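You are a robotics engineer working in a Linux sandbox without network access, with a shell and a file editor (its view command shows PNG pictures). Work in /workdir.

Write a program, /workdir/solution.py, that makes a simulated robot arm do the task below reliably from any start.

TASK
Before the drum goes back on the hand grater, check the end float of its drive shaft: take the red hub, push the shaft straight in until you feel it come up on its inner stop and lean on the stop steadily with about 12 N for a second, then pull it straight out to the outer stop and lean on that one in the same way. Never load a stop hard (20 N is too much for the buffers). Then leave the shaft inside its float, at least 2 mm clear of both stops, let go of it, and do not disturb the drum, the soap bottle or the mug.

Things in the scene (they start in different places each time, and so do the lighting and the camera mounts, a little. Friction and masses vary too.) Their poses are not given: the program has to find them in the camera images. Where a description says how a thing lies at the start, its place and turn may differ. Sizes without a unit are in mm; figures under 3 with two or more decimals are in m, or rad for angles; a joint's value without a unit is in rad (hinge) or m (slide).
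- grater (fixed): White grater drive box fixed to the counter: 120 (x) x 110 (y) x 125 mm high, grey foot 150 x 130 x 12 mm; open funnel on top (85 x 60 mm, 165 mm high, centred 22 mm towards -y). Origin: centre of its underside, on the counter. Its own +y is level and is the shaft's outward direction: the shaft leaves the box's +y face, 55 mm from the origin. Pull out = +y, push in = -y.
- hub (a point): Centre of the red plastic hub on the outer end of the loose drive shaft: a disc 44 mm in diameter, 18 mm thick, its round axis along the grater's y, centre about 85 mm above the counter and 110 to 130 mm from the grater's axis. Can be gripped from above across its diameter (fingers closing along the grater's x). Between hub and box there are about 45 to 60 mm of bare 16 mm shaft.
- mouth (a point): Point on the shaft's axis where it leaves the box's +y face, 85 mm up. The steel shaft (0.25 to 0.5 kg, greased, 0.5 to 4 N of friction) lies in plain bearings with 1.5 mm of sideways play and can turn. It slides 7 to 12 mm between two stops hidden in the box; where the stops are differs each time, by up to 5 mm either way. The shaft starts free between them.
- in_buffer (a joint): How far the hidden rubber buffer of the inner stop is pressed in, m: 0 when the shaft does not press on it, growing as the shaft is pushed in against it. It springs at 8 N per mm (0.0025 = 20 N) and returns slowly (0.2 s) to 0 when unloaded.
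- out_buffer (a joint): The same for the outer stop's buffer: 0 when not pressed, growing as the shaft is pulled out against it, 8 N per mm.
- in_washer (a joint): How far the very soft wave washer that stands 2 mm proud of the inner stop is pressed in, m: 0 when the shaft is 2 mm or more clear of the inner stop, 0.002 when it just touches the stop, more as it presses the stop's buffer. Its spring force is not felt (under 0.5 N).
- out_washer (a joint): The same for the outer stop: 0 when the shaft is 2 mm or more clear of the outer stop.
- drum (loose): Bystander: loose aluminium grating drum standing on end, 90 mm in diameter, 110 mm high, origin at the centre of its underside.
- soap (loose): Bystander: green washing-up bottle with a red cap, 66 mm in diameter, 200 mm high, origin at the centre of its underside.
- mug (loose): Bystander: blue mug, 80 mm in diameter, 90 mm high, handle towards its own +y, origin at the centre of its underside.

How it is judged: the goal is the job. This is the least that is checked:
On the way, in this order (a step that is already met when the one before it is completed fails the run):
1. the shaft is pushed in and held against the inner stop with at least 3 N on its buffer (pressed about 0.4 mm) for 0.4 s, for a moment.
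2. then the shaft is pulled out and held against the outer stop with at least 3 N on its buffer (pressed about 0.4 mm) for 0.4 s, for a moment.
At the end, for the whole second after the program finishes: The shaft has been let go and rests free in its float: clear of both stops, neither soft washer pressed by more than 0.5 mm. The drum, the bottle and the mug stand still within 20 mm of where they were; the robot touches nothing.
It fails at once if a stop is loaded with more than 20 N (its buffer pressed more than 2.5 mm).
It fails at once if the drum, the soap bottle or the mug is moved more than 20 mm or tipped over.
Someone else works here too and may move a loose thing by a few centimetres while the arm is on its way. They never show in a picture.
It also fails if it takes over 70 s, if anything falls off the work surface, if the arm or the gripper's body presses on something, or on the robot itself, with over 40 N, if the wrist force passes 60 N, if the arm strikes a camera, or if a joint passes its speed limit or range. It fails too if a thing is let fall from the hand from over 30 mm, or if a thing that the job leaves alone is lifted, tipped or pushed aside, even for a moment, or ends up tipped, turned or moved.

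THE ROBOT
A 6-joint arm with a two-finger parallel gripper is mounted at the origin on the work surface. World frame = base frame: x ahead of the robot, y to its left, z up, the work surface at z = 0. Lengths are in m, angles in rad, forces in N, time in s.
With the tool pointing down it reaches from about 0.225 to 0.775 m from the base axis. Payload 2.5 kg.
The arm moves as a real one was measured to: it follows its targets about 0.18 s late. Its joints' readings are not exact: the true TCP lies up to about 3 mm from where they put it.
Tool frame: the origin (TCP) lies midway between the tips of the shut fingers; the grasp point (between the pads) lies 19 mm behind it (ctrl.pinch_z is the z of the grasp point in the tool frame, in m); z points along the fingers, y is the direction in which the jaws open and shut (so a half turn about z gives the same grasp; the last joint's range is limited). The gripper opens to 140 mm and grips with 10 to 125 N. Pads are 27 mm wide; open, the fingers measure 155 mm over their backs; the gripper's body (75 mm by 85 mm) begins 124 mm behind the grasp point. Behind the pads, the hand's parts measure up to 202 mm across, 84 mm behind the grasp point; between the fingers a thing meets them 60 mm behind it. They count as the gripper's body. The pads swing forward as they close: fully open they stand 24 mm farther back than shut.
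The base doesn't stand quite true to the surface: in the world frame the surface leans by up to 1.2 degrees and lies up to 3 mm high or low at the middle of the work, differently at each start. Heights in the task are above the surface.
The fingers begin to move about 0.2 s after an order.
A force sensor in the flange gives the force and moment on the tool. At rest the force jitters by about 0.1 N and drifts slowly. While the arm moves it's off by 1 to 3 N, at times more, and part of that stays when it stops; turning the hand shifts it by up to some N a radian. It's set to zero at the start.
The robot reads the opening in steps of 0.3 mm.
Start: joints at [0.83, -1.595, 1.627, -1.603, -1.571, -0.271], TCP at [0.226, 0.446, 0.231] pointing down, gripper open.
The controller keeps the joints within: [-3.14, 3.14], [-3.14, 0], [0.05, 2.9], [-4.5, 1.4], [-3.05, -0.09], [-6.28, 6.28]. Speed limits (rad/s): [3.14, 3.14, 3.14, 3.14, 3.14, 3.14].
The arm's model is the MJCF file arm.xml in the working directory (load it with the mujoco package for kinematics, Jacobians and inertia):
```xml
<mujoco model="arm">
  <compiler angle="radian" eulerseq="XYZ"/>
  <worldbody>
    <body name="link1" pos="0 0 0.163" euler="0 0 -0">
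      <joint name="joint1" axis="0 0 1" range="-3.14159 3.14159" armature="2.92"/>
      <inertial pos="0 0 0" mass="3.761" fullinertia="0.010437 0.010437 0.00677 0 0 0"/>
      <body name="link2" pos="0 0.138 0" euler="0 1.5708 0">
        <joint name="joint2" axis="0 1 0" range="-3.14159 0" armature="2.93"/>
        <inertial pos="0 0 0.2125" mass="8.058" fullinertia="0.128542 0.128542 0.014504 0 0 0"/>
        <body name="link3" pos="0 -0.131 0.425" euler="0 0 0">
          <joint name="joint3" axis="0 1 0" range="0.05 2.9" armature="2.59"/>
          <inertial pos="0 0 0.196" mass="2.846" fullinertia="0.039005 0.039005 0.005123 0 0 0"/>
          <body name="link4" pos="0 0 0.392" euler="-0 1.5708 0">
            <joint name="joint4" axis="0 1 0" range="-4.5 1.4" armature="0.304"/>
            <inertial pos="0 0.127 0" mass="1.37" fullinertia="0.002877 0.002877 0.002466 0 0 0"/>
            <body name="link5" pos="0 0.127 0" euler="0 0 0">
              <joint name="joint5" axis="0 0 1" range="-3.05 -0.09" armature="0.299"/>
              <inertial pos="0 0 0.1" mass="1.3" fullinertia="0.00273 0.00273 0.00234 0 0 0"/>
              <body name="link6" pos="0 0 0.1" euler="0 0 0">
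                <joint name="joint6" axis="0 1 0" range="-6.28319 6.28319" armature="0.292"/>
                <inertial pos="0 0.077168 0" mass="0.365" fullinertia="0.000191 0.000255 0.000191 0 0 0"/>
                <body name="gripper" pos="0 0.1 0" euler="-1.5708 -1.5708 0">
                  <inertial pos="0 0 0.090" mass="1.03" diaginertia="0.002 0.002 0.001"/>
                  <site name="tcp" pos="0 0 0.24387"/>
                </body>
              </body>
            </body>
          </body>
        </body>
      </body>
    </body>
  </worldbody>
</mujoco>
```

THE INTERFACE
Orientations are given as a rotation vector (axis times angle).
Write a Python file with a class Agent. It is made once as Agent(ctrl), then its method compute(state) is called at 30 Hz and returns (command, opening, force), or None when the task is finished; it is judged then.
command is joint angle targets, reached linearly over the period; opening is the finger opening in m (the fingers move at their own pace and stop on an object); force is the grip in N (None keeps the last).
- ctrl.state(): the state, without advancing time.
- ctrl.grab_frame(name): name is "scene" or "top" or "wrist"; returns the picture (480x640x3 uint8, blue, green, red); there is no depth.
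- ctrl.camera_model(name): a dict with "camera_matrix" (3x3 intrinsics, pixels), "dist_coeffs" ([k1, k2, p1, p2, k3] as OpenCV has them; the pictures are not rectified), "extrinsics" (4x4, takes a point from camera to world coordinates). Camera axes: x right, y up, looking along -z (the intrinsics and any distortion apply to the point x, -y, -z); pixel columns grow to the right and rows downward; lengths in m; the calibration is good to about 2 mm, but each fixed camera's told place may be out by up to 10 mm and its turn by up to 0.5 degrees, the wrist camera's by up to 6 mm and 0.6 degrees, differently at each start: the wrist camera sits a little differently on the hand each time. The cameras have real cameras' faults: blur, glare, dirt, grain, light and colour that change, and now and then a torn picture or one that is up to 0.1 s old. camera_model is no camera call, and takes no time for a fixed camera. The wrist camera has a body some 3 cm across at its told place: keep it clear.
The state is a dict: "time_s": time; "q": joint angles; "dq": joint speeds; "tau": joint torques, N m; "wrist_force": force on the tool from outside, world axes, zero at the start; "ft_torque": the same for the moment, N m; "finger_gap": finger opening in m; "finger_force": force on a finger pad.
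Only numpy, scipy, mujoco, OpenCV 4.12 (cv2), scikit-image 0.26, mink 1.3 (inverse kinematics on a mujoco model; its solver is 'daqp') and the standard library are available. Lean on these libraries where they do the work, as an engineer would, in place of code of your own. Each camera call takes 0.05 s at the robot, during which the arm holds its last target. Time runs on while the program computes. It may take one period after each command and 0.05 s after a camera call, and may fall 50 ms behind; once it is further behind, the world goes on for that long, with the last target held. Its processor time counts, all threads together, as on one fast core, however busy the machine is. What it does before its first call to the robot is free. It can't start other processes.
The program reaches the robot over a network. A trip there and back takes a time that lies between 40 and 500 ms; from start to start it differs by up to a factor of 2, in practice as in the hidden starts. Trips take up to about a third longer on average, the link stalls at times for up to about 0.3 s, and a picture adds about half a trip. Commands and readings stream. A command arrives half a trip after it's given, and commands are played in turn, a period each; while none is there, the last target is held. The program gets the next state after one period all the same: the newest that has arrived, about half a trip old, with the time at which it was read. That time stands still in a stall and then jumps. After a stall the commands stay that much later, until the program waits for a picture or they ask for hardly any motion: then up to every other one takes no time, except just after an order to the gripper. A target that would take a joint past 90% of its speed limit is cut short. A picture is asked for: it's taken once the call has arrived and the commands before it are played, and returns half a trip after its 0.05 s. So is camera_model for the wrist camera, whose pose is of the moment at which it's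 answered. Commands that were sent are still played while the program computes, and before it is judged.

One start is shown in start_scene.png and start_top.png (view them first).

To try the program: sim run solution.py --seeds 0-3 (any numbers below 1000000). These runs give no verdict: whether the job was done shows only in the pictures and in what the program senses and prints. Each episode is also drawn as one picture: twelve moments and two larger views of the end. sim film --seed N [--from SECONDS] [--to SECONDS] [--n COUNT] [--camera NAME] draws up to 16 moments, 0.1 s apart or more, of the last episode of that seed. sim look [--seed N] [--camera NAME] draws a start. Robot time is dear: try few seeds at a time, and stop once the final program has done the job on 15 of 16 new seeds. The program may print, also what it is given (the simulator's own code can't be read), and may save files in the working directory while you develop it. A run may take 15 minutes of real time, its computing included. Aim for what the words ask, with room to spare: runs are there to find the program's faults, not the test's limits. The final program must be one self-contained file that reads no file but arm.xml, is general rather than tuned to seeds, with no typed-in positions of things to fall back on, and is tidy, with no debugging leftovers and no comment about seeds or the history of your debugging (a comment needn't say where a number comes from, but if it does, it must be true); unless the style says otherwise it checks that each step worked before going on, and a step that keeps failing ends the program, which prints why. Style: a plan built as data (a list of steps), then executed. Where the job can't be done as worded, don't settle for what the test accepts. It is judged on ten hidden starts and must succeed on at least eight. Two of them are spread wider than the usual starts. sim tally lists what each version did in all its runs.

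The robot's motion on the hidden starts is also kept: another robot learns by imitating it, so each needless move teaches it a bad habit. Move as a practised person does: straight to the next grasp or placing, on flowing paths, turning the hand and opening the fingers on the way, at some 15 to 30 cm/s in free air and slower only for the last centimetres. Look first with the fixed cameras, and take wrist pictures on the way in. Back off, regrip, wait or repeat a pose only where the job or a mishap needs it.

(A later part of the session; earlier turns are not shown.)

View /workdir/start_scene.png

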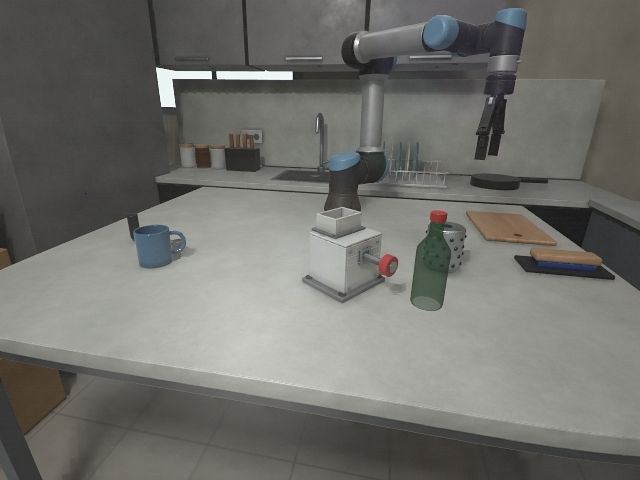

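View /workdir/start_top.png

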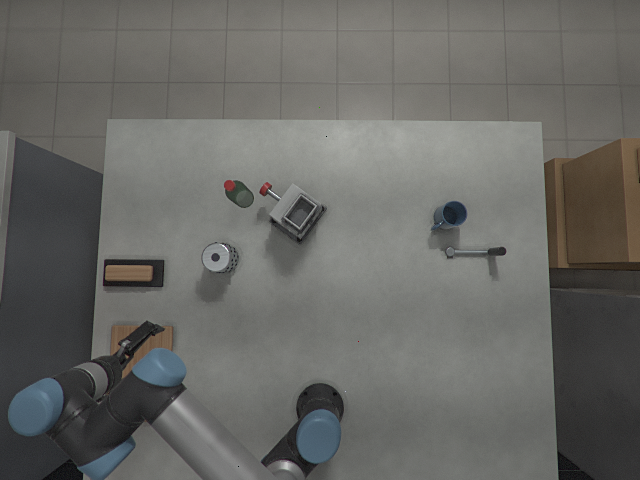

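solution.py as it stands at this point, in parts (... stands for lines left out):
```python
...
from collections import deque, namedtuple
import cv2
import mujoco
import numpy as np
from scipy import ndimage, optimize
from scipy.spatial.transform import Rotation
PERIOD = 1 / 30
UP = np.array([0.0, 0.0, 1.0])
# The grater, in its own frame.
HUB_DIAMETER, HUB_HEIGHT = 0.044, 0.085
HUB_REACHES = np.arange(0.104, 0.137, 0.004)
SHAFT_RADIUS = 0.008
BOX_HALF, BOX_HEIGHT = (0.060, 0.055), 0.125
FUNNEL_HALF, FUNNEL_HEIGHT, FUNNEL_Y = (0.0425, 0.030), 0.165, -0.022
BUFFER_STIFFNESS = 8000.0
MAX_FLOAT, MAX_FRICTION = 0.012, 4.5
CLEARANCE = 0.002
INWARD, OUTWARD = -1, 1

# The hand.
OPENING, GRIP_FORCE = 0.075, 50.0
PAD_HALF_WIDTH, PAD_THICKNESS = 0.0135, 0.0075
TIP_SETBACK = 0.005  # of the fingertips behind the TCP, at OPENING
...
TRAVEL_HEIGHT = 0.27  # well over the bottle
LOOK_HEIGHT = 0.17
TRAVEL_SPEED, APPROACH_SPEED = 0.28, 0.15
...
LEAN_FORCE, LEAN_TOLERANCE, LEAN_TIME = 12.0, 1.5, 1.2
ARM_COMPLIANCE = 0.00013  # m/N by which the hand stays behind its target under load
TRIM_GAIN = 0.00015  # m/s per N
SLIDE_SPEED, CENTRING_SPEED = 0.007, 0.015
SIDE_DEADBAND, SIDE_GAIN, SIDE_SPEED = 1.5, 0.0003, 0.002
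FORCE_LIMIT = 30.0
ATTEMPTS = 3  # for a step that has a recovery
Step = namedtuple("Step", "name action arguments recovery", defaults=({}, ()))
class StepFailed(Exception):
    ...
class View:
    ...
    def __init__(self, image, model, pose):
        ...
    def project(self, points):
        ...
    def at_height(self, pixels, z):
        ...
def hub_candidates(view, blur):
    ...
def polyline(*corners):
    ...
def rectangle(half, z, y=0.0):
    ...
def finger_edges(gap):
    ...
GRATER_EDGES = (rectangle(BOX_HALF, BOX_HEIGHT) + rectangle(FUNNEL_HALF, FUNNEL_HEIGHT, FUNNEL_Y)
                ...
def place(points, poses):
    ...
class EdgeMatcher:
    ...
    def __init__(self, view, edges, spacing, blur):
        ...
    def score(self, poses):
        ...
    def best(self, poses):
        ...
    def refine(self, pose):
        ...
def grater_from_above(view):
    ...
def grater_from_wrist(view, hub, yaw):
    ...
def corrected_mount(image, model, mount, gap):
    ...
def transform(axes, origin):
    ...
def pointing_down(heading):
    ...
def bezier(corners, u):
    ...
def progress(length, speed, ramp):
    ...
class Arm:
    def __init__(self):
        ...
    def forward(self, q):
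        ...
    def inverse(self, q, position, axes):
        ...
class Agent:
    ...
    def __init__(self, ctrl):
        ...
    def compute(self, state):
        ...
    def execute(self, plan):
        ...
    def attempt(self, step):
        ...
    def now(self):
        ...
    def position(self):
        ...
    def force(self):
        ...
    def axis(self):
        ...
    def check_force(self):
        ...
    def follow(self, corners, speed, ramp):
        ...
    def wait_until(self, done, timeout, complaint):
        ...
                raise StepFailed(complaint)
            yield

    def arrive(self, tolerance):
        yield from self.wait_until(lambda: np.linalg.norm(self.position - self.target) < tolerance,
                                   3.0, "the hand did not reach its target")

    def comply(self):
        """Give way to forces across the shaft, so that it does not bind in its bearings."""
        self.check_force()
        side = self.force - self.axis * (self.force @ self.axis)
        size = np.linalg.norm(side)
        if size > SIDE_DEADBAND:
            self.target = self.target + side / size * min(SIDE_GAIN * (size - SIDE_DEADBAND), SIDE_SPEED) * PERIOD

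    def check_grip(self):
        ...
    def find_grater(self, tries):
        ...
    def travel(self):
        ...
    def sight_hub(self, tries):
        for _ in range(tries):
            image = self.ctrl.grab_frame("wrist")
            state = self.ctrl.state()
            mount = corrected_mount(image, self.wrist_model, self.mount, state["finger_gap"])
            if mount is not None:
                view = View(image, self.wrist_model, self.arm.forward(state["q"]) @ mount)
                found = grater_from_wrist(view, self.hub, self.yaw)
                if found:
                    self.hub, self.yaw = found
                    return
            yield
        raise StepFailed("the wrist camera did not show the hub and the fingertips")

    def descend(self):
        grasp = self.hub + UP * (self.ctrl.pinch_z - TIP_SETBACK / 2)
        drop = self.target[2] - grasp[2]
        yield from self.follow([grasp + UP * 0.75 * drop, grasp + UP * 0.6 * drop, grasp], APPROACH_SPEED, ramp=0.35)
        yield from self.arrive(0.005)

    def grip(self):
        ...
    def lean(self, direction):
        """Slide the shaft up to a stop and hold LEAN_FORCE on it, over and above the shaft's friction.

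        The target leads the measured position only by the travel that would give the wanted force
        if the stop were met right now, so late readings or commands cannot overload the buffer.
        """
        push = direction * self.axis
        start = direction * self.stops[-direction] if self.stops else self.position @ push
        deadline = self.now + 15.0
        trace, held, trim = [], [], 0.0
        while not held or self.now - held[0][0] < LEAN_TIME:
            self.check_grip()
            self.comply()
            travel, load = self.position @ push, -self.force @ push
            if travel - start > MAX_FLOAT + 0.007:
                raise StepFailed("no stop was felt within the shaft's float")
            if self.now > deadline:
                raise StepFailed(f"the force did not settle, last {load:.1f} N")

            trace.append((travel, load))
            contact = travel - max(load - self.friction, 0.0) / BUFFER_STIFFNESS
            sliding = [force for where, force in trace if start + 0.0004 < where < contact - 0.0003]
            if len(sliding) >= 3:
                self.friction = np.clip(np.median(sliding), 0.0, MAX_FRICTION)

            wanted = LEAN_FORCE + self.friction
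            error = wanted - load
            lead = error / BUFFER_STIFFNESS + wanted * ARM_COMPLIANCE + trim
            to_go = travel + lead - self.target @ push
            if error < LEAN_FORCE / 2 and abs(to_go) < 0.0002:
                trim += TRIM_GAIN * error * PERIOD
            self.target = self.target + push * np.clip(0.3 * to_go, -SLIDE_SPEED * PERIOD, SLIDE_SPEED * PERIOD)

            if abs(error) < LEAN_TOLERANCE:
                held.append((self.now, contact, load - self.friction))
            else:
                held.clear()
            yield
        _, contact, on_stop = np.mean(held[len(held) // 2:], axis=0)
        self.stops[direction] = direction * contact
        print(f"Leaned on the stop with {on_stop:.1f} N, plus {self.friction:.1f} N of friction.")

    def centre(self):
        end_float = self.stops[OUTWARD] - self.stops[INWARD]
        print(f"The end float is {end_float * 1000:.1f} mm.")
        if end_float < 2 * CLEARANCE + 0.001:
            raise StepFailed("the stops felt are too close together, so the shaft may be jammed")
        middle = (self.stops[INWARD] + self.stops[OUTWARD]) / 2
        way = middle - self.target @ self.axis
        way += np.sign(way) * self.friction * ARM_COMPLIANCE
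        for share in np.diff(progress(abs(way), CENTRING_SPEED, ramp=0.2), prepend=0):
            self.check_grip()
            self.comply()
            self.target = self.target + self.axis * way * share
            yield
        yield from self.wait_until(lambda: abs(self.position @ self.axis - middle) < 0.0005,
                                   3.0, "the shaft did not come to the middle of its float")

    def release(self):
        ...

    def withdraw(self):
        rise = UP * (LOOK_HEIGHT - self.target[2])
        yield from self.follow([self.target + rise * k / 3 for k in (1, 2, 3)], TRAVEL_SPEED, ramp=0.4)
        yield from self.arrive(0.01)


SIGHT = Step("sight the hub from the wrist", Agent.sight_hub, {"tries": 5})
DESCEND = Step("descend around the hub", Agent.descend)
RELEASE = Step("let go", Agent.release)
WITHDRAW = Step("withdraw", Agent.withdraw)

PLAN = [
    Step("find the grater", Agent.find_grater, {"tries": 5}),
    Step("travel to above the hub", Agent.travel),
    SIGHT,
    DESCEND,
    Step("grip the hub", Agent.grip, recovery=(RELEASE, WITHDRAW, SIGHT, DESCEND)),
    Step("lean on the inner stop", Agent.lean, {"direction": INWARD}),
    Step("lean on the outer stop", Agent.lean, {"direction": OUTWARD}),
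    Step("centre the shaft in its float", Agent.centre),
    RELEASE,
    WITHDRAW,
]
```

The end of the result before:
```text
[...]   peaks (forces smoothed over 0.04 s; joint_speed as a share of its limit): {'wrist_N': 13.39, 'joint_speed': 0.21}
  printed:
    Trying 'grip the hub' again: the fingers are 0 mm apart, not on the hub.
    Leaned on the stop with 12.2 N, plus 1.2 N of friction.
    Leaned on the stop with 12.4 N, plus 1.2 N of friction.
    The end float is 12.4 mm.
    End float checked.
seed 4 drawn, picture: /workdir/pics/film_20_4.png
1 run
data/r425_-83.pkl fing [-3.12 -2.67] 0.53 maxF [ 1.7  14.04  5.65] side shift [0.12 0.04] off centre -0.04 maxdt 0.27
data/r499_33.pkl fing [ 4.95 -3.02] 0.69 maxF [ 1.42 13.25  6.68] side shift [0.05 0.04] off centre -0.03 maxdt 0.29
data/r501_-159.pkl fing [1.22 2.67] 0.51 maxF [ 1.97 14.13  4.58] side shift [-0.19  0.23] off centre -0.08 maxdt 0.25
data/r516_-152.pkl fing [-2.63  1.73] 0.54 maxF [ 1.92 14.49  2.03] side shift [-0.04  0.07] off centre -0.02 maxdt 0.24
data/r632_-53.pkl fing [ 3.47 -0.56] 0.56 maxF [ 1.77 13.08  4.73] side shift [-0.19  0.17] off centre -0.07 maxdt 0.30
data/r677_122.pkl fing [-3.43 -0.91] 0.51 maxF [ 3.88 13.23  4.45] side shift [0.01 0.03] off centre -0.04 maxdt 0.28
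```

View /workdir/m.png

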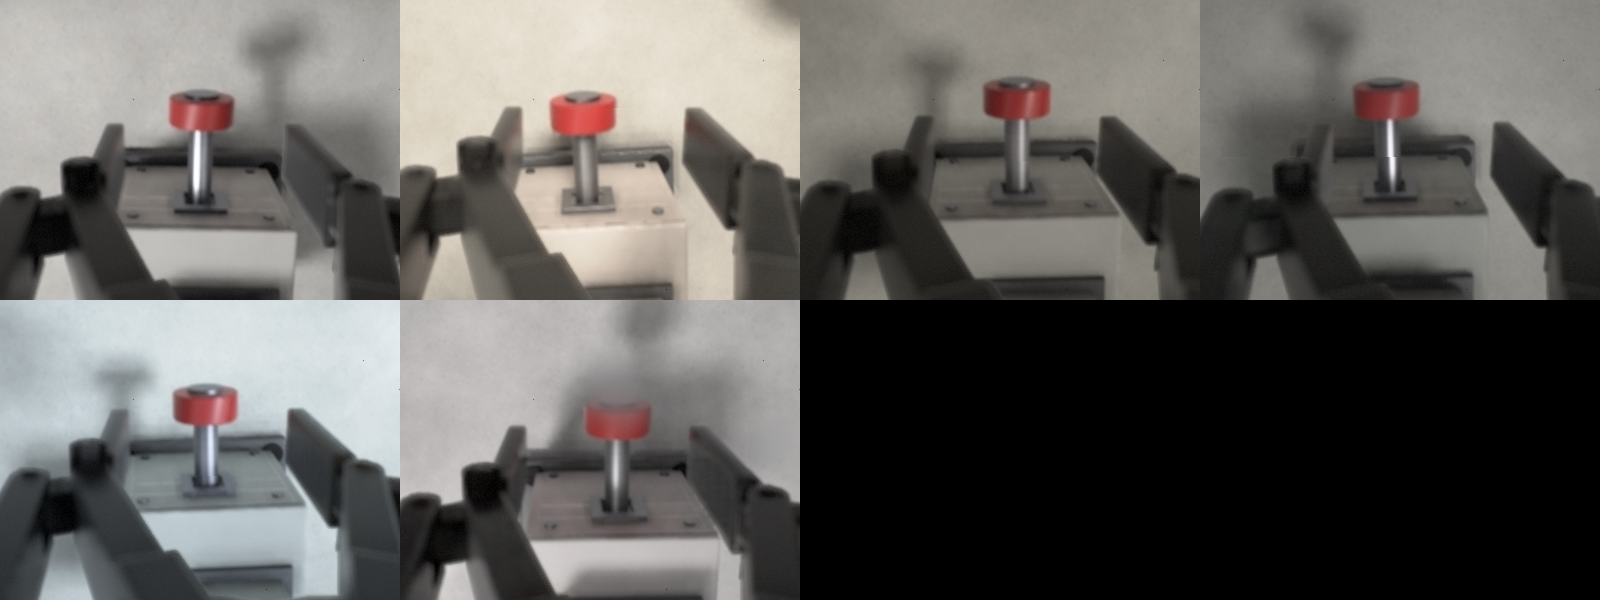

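```bash
cd /workdir; python3 - <<'E'
s=open('solution.py').read()
s=s.replace('''    def descend(self):''','''    def change_view(self):
        """Bring the hub into another part of the wrist picture, away from dirt or glare."""
        yield from self.go_straight(0.03 * UP - 0.015 * self.axis, APPROACH_SPEED)

    def descend(self):''')
s=s.replace('''        rise = UP * (LOOK_HEIGHT - self.target[2])
        yield from self.follow([self.target + rise * k / 3 for k in (1, 2, 3)], TRAVEL_SPEED, ramp=0.4)
        yield from self.arrive(0.01)
''','''        yield from self.go_straight(UP * (LOOK_HEIGHT - self.target[2]), TRAVEL_SPEED)
''')
s=s.replace('''    def comply(self):''','''    def go_straight(self, shift, speed):
        yield from self.follow([self.target + shift * k / 3 for k in (1, 2, 3)], speed, ramp=0.4)
        yield from self.arrive(0.01)

    def comply(self):''')
s=s.replace('''Agent.sight_hub, {"tries": 5})''','''Agent.sight_hub, {"tries": 2},
             recovery=(Step("change the view", Agent.change_view),))''')
s=s.replace("MAX_FLOAT, MAX_FRICTION = 0.012, 4.5\n","MAX_FLOAT = 0.012\nMAX_FRICTION = 4.5  # bearings and soft washer together\n")
s=s.replace("so late readings or commands cannot overload the buffer.","so late readings or commands do not make it overshoot.")
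s=s.replace("The end float is {","The end float is about {")
s=s.replace('''                return
            yield
        raise StepFailed("the wrist camera did not show the hub and the fingertips")''','''                return
            yield
        raise StepFailed("the wrist camera did not show the hub, the box and the fingertips")''')
open('solution.py','w').write(s)
E
cat solution.py > fault.py; cat >> fault.py <<'E'
_g=grater_from_wrist;_n=[0]
def grater_from_wrist(*a):
    _n[0]+=1;r=_g(*a);print(r)
    return r if _n[0]>4 else None
E
sim run fault.py --seeds 5; sim run solution.py --seeds 2000-2007 | grep -v drawn
```

```text
seed 5: ran (16.62 s)
  peaks (forces smoothed over 0.04 s; joint_speed as a share of its limit): {'wrist_N': 13.8, 'joint_speed': 0.19}
  printed:
    (array([0.51804578, 0.08727103, 0.085     ]), np.float64(-0.5271500804860545))
    (array([0.51759809, 0.08724408, 0.085     ]), np.float64(-0.5342897956133248))
    Trying 'sight the hub from the wrist' again: the wrist camera did not show the hub, the box and the fingertips.
    (array([0.51598155, 0.08428872, 0.085     ]), np.float64(-0.5323577353111284))
    (array([0.51718915, 0.08666991, 0.085     ]), np.float64(-0.5390965013101017))
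    Trying 'sight the hub from the wrist' again: the wrist camera did not show the hub, the box and the fingertips.
    (array([0.51707953, 0.08667615, 0.085     ]), np.float64(-0.5369957627341093))
    Leaned on the stop with 12.9 N, plus 1.5 N of friction.
    Leaned on the stop with 12.7 N, plus 0.9 N of friction.
    The end float is about 8.3 mm.
    End float checked.
seed 5 drawn, picture: /workdir/pics/film_21_5.png
1 run
seed 2000: ran (15.2 s)
  peaks (forces smoothed over 0.04 s; joint_speed as a share of its limit): {'wrist_N': 13.16, 'joint_speed': 0.24}
  printed:
    Leaned on the stop with 12.2 N, plus 1.3 N of friction.
    Leaned on the stop with 12.2 N, plus 1.1 N of friction.
    The end float is about 10.6 mm.
    End float checked.
seed 2001: ran (15.76 s)
  peaks (forces smoothed over 0.04 s; joint_speed as a share of its limit): {'wrist_N': 13.04, 'joint_speed': 0.27}
  printed:
    Leaned on the stop with 11.8 N, plus 1.5 N of friction.
    Leaned on the stop with 11.8 N, plus 0.4 N of friction.
    The end float is about 9.2 mm.
    End float checked.
seed 2002: ran (15.6 s, 0.05 s of it while the program computed)
  peaks (forces smoothed over 0.04 s; joint_speed as a share of its limit): {'wrist_N': 13.29, 'joint_speed': 0.19}
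  printed:
    Leaned on the stop with 12.1 N, plus 1.2 N of friction.
    Leaned on the stop with 12.1 N, plus 1.1 N of friction.
    The end float is about 12.2 mm.
    End float checked.
seed 2003: ran (14.67 s)
  peaks (forces smoothed over 0.04 s; joint_speed as a share of its limit): {'wrist_N': 14.04, 'joint_speed': 0.28}
  printed:
    Leaned on the stop with 12.6 N, plus 2.0 N of friction.
    Leaned on the stop with 12.5 N, plus 0.7 N of friction.
    The end float is about 9.5 mm.
    End float checked.
seed 2004: ran (14.54 s)
  peaks (forces smoothed over 0.04 s; joint_speed as a share of its limit): {'wrist_N': 13.68, 'joint_speed': 0.34}
  printed:
    Leaned on the stop with 11.9 N, plus 1.5 N of friction.
    Leaned on the stop with 12.0 N, plus 0.7 N of friction.
    The end float is about 8.6 mm.
    End float checked.
seed 2005: ran (13.97 s)
  peaks (forces smoothed over 0.04 s; joint_speed as a share of its limit): {'wrist_N': 13.87, 'joint_speed': 0.38}
  printed:
    Leaned on the stop with 11.8 N, plus 1.8 N of friction.
    Leaned on the stop with 12.0 N, plus 0.2 N of friction.
    The end float is about 8.1 mm.
    End float checked.
seed 2006: ran (15.83 s)
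  peaks (forces smoothed over 0.04 s; joint_speed as a share of its limit): {'wrist_N': 12.86, 'joint_speed': 0.23}
  printed:
    Leaned on the stop with 11.6 N, plus 1.2 N of friction.
    Leaned on the stop with 11.7 N, plus 1.3 N of friction.
    The end float is about 12.8 mm.
    End float checked.
seed 2007: ran (16.19 s)
  peaks (forces smoothed over 0.04 s; joint_speed as a share of its limit): {'wrist_N': 13.17, 'joint_speed': 0.23}
  printed:
    Leaned on the stop with 11.7 N, plus 1.4 N of friction.
    Leaned on the stop with 11.8 N, plus 0.8 N of friction.
    The end float is about 11.2 mm.
    End float checked.
8 run
```

```bash
cd /workdir; sim run solution.py --seeds 2008-2015 | grep -v drawn; sim tally; python3 - <<'E'
import cv2,glob,numpy as np
fs=[sorted(glob.glob(f'pics/film_*_{s}.png'))[-1] for s in range(2000,2016)];print(fs[0],fs[-1])
T=[]
for f in fs:
    im=cv2.imread(f);T.append(np.hstack([cv2.resize(im[:225,:300],(300,225)),cv2.resize(im[450:675,900:],(300,225)),cv2.resize(im[675:,:600],(300,225))]))
cv2.imwrite('m.png',np.vstack([np.hstack(T[i:i+2]) for i in range(0,16,2)]))
E
```

View /workdir/m.png

```text
seed 2008: ran (14.45 s)
  peaks (forces smoothed over 0.04 s; joint_speed as a share of its limit): {'wrist_N': 13.23, 'joint_speed': 0.18}
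  printed:
    Leaned on the stop with 12.0 N, plus 1.8 N of friction.
    Leaned on the stop with 11.8 N, plus 0.8 N of friction.
    The end float is about 8.2 mm.
    End float checked.
seed 2009: ran (14.61 s)
  peaks (forces smoothed over 0.04 s; joint_speed as a share of its limit): {'wrist_N': 14.6, 'joint_speed': 0.27}
  printed:
    Leaned on the stop with 12.6 N, plus 2.2 N of friction.
    Leaned on the stop with 12.7 N, plus 1.5 N of friction.
    The end float is about 11.5 mm.
    End float checked.
seed 2010: ran (15.67 s)
  peaks (forces smoothed over 0.04 s; joint_speed as a share of its limit): {'wrist_N': 13.65, 'joint_speed': 0.21}
  printed:
    Leaned on the stop with 12.4 N, plus 1.5 N of friction.
    Leaned on the stop with 12.2 N, plus 1.1 N of friction.
    The end float is about 9.1 mm.
    End float checked.
seed 2011: ran (15.33 s)
  peaks (forces smoothed over 0.04 s; joint_speed as a share of its limit): {'wrist_N': 12.37, 'joint_speed': 0.21}
  printed:
    Leaned on the stop with 11.5 N, plus 0.7 N of friction.
    Leaned on the stop with 11.6 N, plus 0.9 N of friction.
    The end float is about 8.0 mm.
    End float checked.
seed 2012: ran (14.81 s)
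  peaks (forces smoothed over 0.04 s; joint_speed as a share of its limit): {'wrist_N': 14.0, 'joint_speed': 0.27}
  printed:
    Leaned on the stop with 12.3 N, plus 1.7 N of friction.
    Leaned on the stop with 12.5 N, plus 1.2 N of friction.
    The end float is about 8.5 mm.
    End float checked.
seed 2013: ran (15.8 s)
  peaks (forces smoothed over 0.04 s; joint_speed as a share of its limit): {'wrist_N': 15.51, 'joint_speed': 0.4}
  printed:
    Leaned on the stop with 11.8 N, plus 1.3 N of friction.
    Leaned on the stop with 12.7 N, plus 0.9 N of friction.
    The end float is about 12.5 mm.
    End float checked.
seed 2014: ran (15.16 s)
  peaks (forces smoothed over 0.04 s; joint_speed as a share of its limit): {'wrist_N': 13.56, 'joint_speed': 0.3}
  printed:
    Leaned on the stop with 11.9 N, plus 1.3 N of friction.
    Leaned on the stop with 12.2 N, plus 1.4 N of friction.
    The end float is about 11.5 mm.
    End float checked.
seed 2015: ran (14.42 s)
  peaks (forces smoothed over 0.04 s; joint_speed as a share of its limit): {'wrist_N': 15.11, 'joint_speed': 0.4}
  printed:
    Leaned on the stop with 11.9 N, plus 1.6 N of friction.
    Leaned on the stop with 12.2 N, plus 0.6 N of friction.
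    The end float is about 9.0 mm.
    End float checked.
8 run
version 1, probe.py: 4 runs, on seeds 0-3; peak wrist force 0 N, highest fall 0 mm, largest shift of a thing to be left alone 0 mm
version 2, probe.py: 4 runs, on seeds 0-3; peak wrist force 1 N, highest fall 0 mm, largest shift of a thing to be left alone 0 mm
version 3, dev.py: 2 runs, on seeds 0-1; peak wrist force 6 N, highest fall 0 mm, largest shift of a thing to be left alone 4 mm
version 4, dev.py: 3 runs, on seeds 1-3; peak wrist force 14 N, highest fall 0 mm, largest shift of a thing to be left alone 2 mm
version 5, dev.py: 6 runs, on seeds 104,115-116,129,152,156; peak wrist force 14 N, highest fall 0 mm, largest shift of a thing to be left alone 2 mm
version 6, fault.py: 1 runs, on seeds 4; peak wrist force 13 N, highest fall 0 mm, largest shift of a thing to be left alone 2 mm
version 7, fault.py: 1 runs, on seeds 5; peak wrist force 14 N, highest fall 0 mm, largest shift of a thing to be left alone 1 mm
version 8, solution.py as it stands: 16 runs, on seeds 2000-2015; peak wrist force 16 N, highest fall 0 mm, largest shift of a thing to be left alone 4 mm
pics/film_29_2000.png pics/film_37_2015.png
```

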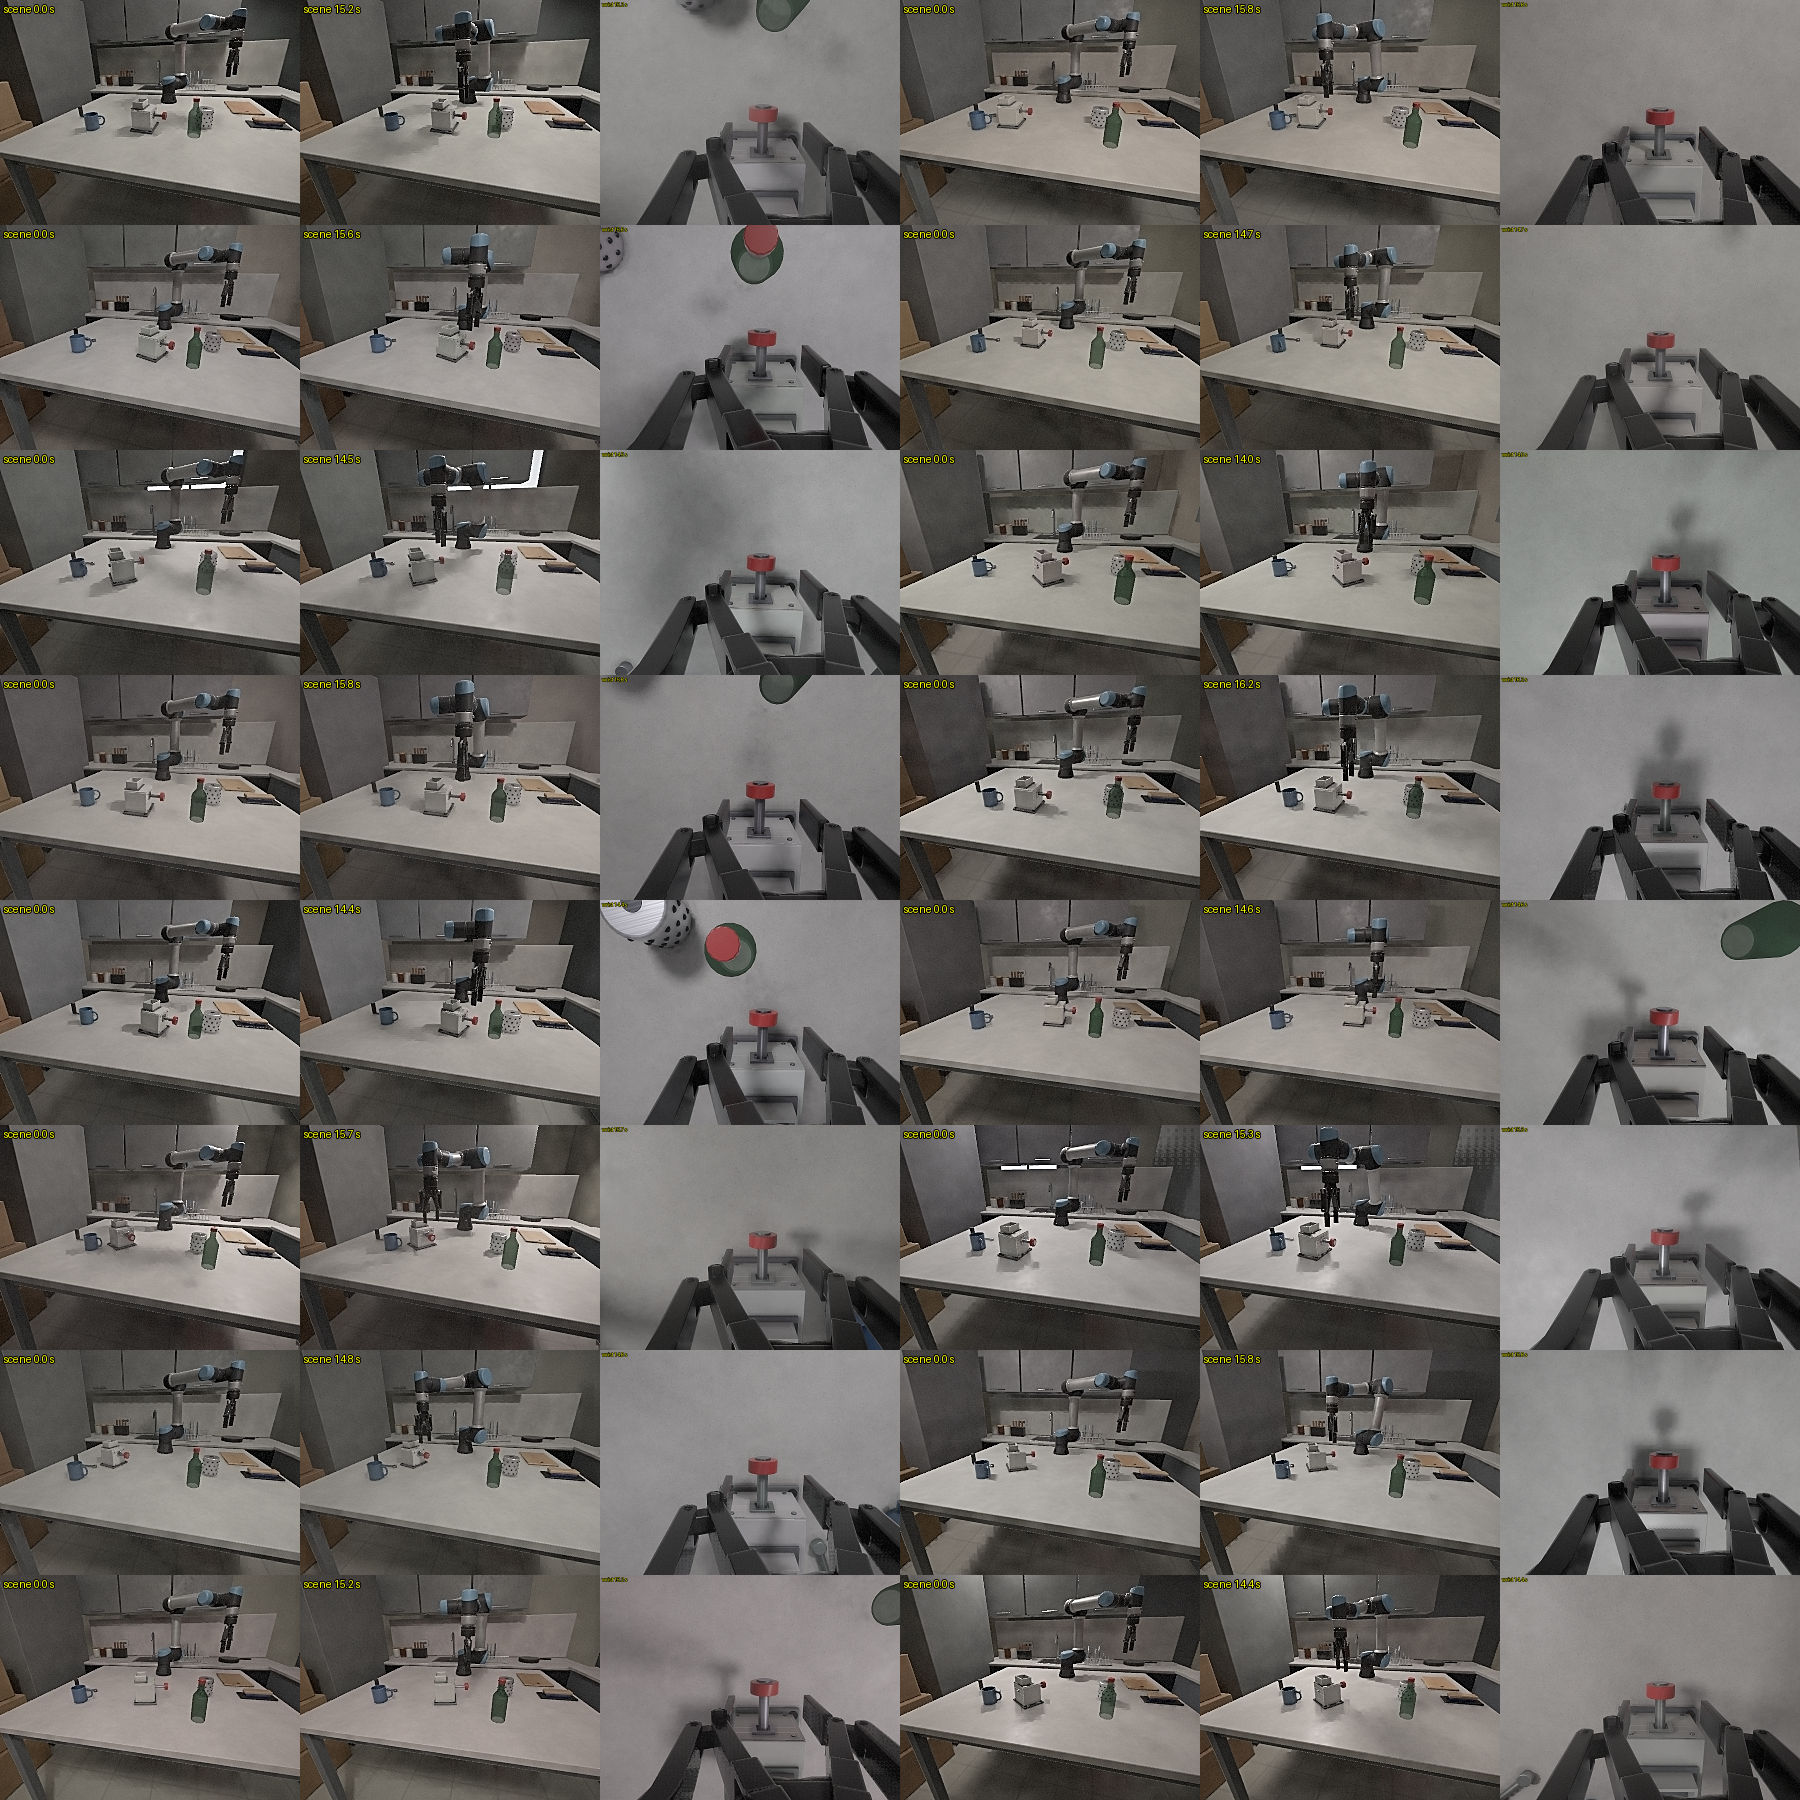

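```bash
cd /workdir; python3 - <<'E'
import pickle,glob,numpy as np
for f in sorted(glob.glob('data/r*')):
    D=pickle.load(open(f,'rb'));ax=np.array([-np.sin(D['yaw']),np.cos(D['yaw']),0])
    a=[l for l in D['log'] if l[0][:4]=='grip'][-1][3];b=[l for l in D['log'] if l[0]=='let go'][2][3]
    print(f,'net shaft travel %.1f mm'%((b-a)@ax*1e3))
E
rm -rf probe.py dev.py devtail.py fault.py a.py b.py c.py lg.py vis.py m.png tops __pycache__; sed -n '/^class Agent/,$p' solution.py; sim tally | tail -1
```

```text
data/r425_-83.pkl net shaft travel 1.7 mm
data/r499_33.pkl net shaft travel 1.7 mm
data/r501_-159.pkl net shaft travel 0.8 mm
data/r516_-152.pkl net shaft travel 1.0 mm
data/r632_-53.pkl net shaft travel 1.5 mm
data/r677_122.pkl net shaft travel 2.0 mm
class Agent:
    """Runs PLAN. Each step is a generator that yields once per control period."""

    def __init__(self, ctrl):
        self.ctrl = ctrl
        self.arm = Arm()
        self.state = ctrl.state()
        self.q = np.array(self.state["q"])
        tool = self.arm.forward(self.q)
        self.target, self.heading = tool[:3, 3], np.arctan2(tool[1, 0], tool[0, 0])
        self.opening = self.state["finger_gap"]
        self.wrist_model = ctrl.camera_model("wrist")
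        self.mount = np.linalg.inv(tool) @ self.wrist_model["extrinsics"]
        self.hub = self.yaw = None
        self.force_zero = np.zeros(3)
        self.forces = deque(maxlen=3)
        self.friction = MAX_FRICTION / 2
        self.stops = {}
        self.commands = self.execute(PLAN)

    def compute(self, state):
        self.state = state
        self.forces.append(state["wrist_force"])
        return next(self.commands, None)

    def execute(self, plan):
        try:
            for step in plan:
                yield from self.attempt(step)
            print("End float checked.")
        except StepFailed as reason:
            print(f"Stopped at {reason}.")
            yield np.array(self.state["q"]), OPENING, GRIP_FORCE

    def attempt(self, step):
        """The commands of a step, with its recovery steps between one try and the next."""
        for tries_left in reversed(range(ATTEMPTS if step.recovery else 1)):
            try:
                for _ in step.action(self, **step.arguments):
                    self.q = self.arm.inverse(self.q, self.target, pointing_down(self.heading))
                    yield self.q, self.opening, GRIP_FORCE
                return
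            except StepFailed as reason:
                if not tries_left:
                    raise StepFailed(f"'{step.name}': {reason}") from None
                print(f"Trying '{step.name}' again: {reason}.")
            for remedy in step.recovery:
                yield from self.attempt(remedy)

    # What the robot senses.

    @property
    def now(self):
        return self.state["time_s"]

    @property
    def position(self):
        return self.arm.forward(self.state["q"])[:3, 3]

    @property
    def force(self):
        return np.mean(self.forces, axis=0) - self.force_zero

    @property
    def axis(self):
        """The shaft's outward direction."""
        return np.array([-np.sin(self.yaw), np.cos(self.yaw), 0.0])

    # Building blocks of the steps.

    def check_force(self):
        if np.linalg.norm(self.force) > FORCE_LIMIT:
            raise StepFailed(f"unexpected force of {np.linalg.norm(self.force):.0f} N on the hand")

    def follow(self, corners, speed, ramp):
        """Move along a Bezier curve from the present target, turning the jaws square to the shaft."""
        path = bezier([self.target, *corners], np.linspace(0, 1, 200))
        arc = np.r_[0, np.cumsum(np.linalg.norm(np.diff(path, axis=0), axis=1))]
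        start = self.heading
        turn = (self.yaw + np.pi / 2 - start + np.pi) % (2 * np.pi) - np.pi
        for share in progress(arc[-1], speed, ramp):
            self.check_force()
            self.target = np.array([np.interp(share * arc[-1], arc, column) for column in path.T])
            self.heading = start + turn * share
            yield

    def wait_until(self, done, timeout, complaint):
        deadline = self.now + timeout
        while not done():
            if self.now > deadline:
                raise StepFailed(complaint)
            yield

    def arrive(self, tolerance):
        yield from self.wait_until(lambda: np.linalg.norm(self.position - self.target) < tolerance,
                                   3.0, "the hand did not reach its target")

    def go_straight(self, shift, speed):
        yield from self.follow([self.target + shift * k / 3 for k in (1, 2, 3)], speed, ramp=0.4)
        yield from self.arrive(0.01)

    def comply(self):
        """Give way to forces across the shaft, so that it does not bind in its bearings."""
        self.check_force()
        side = self.force - self.axis * (self.force @ self.axis)
        size = np.linalg.norm(side)
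        if size > SIDE_DEADBAND:
            self.target = self.target + side / size * min(SIDE_GAIN * (size - SIDE_DEADBAND), SIDE_SPEED) * PERIOD

    def check_grip(self):
        if abs(self.state["finger_gap"] - HUB_DIAMETER) > 0.007:
            raise StepFailed(f"the fingers are {self.state['finger_gap'] * 1000:.0f} mm apart, not on the hub")

    # The steps.

    def find_grater(self, tries):
        model = self.ctrl.camera_model("top")
        for _ in range(tries):
            found = grater_from_above(View(self.ctrl.grab_frame("top"), model, np.array(model["extrinsics"])))
            if found:
                self.hub, self.yaw = found
                return
            yield
        raise StepFailed("no red hub with a grater behind it was seen")

    def travel(self):
        self.opening = OPENING
        halfway = (self.target + self.hub) / 2
        corners = [(*halfway[:2], TRAVEL_HEIGHT), (*self.hub[:2], TRAVEL_HEIGHT), (*self.hub[:2], LOOK_HEIGHT)]
        yield from self.follow(np.array(corners), TRAVEL_SPEED, ramp=0.5)

    def sight_hub(self, tries):
        for _ in range(tries):
            image = self.ctrl.grab_frame("wrist")
            state = self.ctrl.state()
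            mount = corrected_mount(image, self.wrist_model, self.mount, state["finger_gap"])
            if mount is not None:
                view = View(image, self.wrist_model, self.arm.forward(state["q"]) @ mount)
                found = grater_from_wrist(view, self.hub, self.yaw)
                if found:
                    self.hub, self.yaw = found
                    return
            yield
        raise StepFailed("the wrist camera did not show the hub, the box and the fingertips")

    def change_view(self):
        """Bring the hub into another part of the wrist picture, away from dirt or glare."""
        yield from self.go_straight(0.03 * UP - 0.015 * self.axis, APPROACH_SPEED)

    def descend(self):
        grasp = self.hub + UP * (self.ctrl.pinch_z - TIP_SETBACK / 2)
        drop = self.target[2] - grasp[2]
        yield from self.follow([grasp + UP * 0.75 * drop, grasp + UP * 0.6 * drop, grasp], APPROACH_SPEED, ramp=0.35)
        yield from self.arrive(0.005)

    def grip(self):
        self.opening = 0.0
        untouched = deque([self.force + self.force_zero], maxlen=6)
        gaps = deque(maxlen=6)
        deadline = self.now + 3.0
        while len(gaps) < gaps.maxlen or np.ptp(gaps) > 0.0005:
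            if self.now > deadline:
                raise StepFailed("the fingers did not close")
            if self.state["finger_gap"] > HUB_DIAMETER + 0.010:
                untouched.append(self.state["wrist_force"])
                self.force_zero = np.mean(untouched, axis=0)
            else:
                gaps.append(self.state["finger_gap"])
                self.comply()
            yield
        self.check_grip()

    def lean(self, direction):
        """Slide the shaft up to a stop and hold LEAN_FORCE on it, over and above the shaft's friction.

        The target leads the measured position only by the travel that would give the wanted force
        if the stop were met right now, so late readings or commands do not make it overshoot.
        """
        push = direction * self.axis
        start = direction * self.stops[-direction] if self.stops else self.position @ push
        deadline = self.now + 15.0
        trace, held, trim = [], [], 0.0
        while not held or self.now - held[0][0] < LEAN_TIME:
            self.check_grip()
            self.comply()
            travel, load = self.position @ push, -self.force @ push
            if travel - start > MAX_FLOAT + 0.007:
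                raise StepFailed("no stop was felt within the shaft's float")
            if self.now > deadline:
                raise StepFailed(f"the force did not settle, last {load:.1f} N")

            trace.append((travel, load))
            contact = travel - max(load - self.friction, 0.0) / BUFFER_STIFFNESS
            sliding = [force for where, force in trace if start + 0.0004 < where < contact - 0.0003]
            if len(sliding) >= 3:
                self.friction = np.clip(np.median(sliding), 0.0, MAX_FRICTION)

            wanted = LEAN_FORCE + self.friction
            error = wanted - load
            lead = error / BUFFER_STIFFNESS + wanted * ARM_COMPLIANCE + trim
            to_go = travel + lead - self.target @ push
            if error < LEAN_FORCE / 2 and abs(to_go) < 0.0002:
                trim += TRIM_GAIN * error * PERIOD
            self.target = self.target + push * np.clip(0.3 * to_go, -SLIDE_SPEED * PERIOD, SLIDE_SPEED * PERIOD)

            if abs(error) < LEAN_TOLERANCE:
                held.append((self.now, contact, load - self.friction))
            else:
                held.clear()
            yield
        _, contact, on_stop = np.mean(held[len(held) // 2:], axis=0)
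        self.stops[direction] = direction * contact
        print(f"Leaned on the stop with {on_stop:.1f} N, plus {self.friction:.1f} N of friction.")

    def centre(self):
        end_float = self.stops[OUTWARD] - self.stops[INWARD]
        print(f"The end float is about {end_float * 1000:.1f} mm.")
        if end_float < 2 * CLEARANCE + 0.001:
            raise StepFailed("the stops felt are too close together, so the shaft may be jammed")
        middle = (self.stops[INWARD] + self.stops[OUTWARD]) / 2
        way = middle - self.target @ self.axis
        way += np.sign(way) * self.friction * ARM_COMPLIANCE
        for share in np.diff(progress(abs(way), CENTRING_SPEED, ramp=0.2), prepend=0):
            self.check_grip()
            self.comply()
            self.target = self.target + self.axis * way * share
            yield
        yield from self.wait_until(lambda: abs(self.position @ self.axis - middle) < 0.0005,
                                   3.0, "the shaft did not come to the middle of its float")

    def release(self):
        self.opening = OPENING
        yield from self.wait_until(lambda: self.state["finger_gap"] > HUB_DIAMETER + 0.008,
                                   3.0, "the fingers did not open")

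    def withdraw(self):
        yield from self.go_straight(UP * (LOOK_HEIGHT - self.target[2]), TRAVEL_SPEED)


SIGHT = Step("sight the hub from the wrist", Agent.sight_hub, {"tries": 2},
             recovery=(Step("change the view", Agent.change_view),))
DESCEND = Step("descend around the hub", Agent.descend)
RELEASE = Step("let go", Agent.release)
WITHDRAW = Step("withdraw", Agent.withdraw)

PLAN = [
    Step("find the grater", Agent.find_grater, {"tries": 5}),
    Step("travel to above the hub", Agent.travel),
    SIGHT,
    DESCEND,
    Step("grip the hub", Agent.grip, recovery=(RELEASE, WITHDRAW, SIGHT, DESCEND)),
    Step("lean on the inner stop", Agent.lean, {"direction": INWARD}),
    Step("lean on the outer stop", Agent.lean, {"direction": OUTWARD}),
    Step("centre the shaft in its float", Agent.centre),
    RELEASE,
    WITHDRAW,
]
version 8, solution.py as it stands: 16 runs, on seeds 2000-2015; peak wrist force 16 N, highest fall 0 mm, largest shift of a thing to be left alone 4 mm
```

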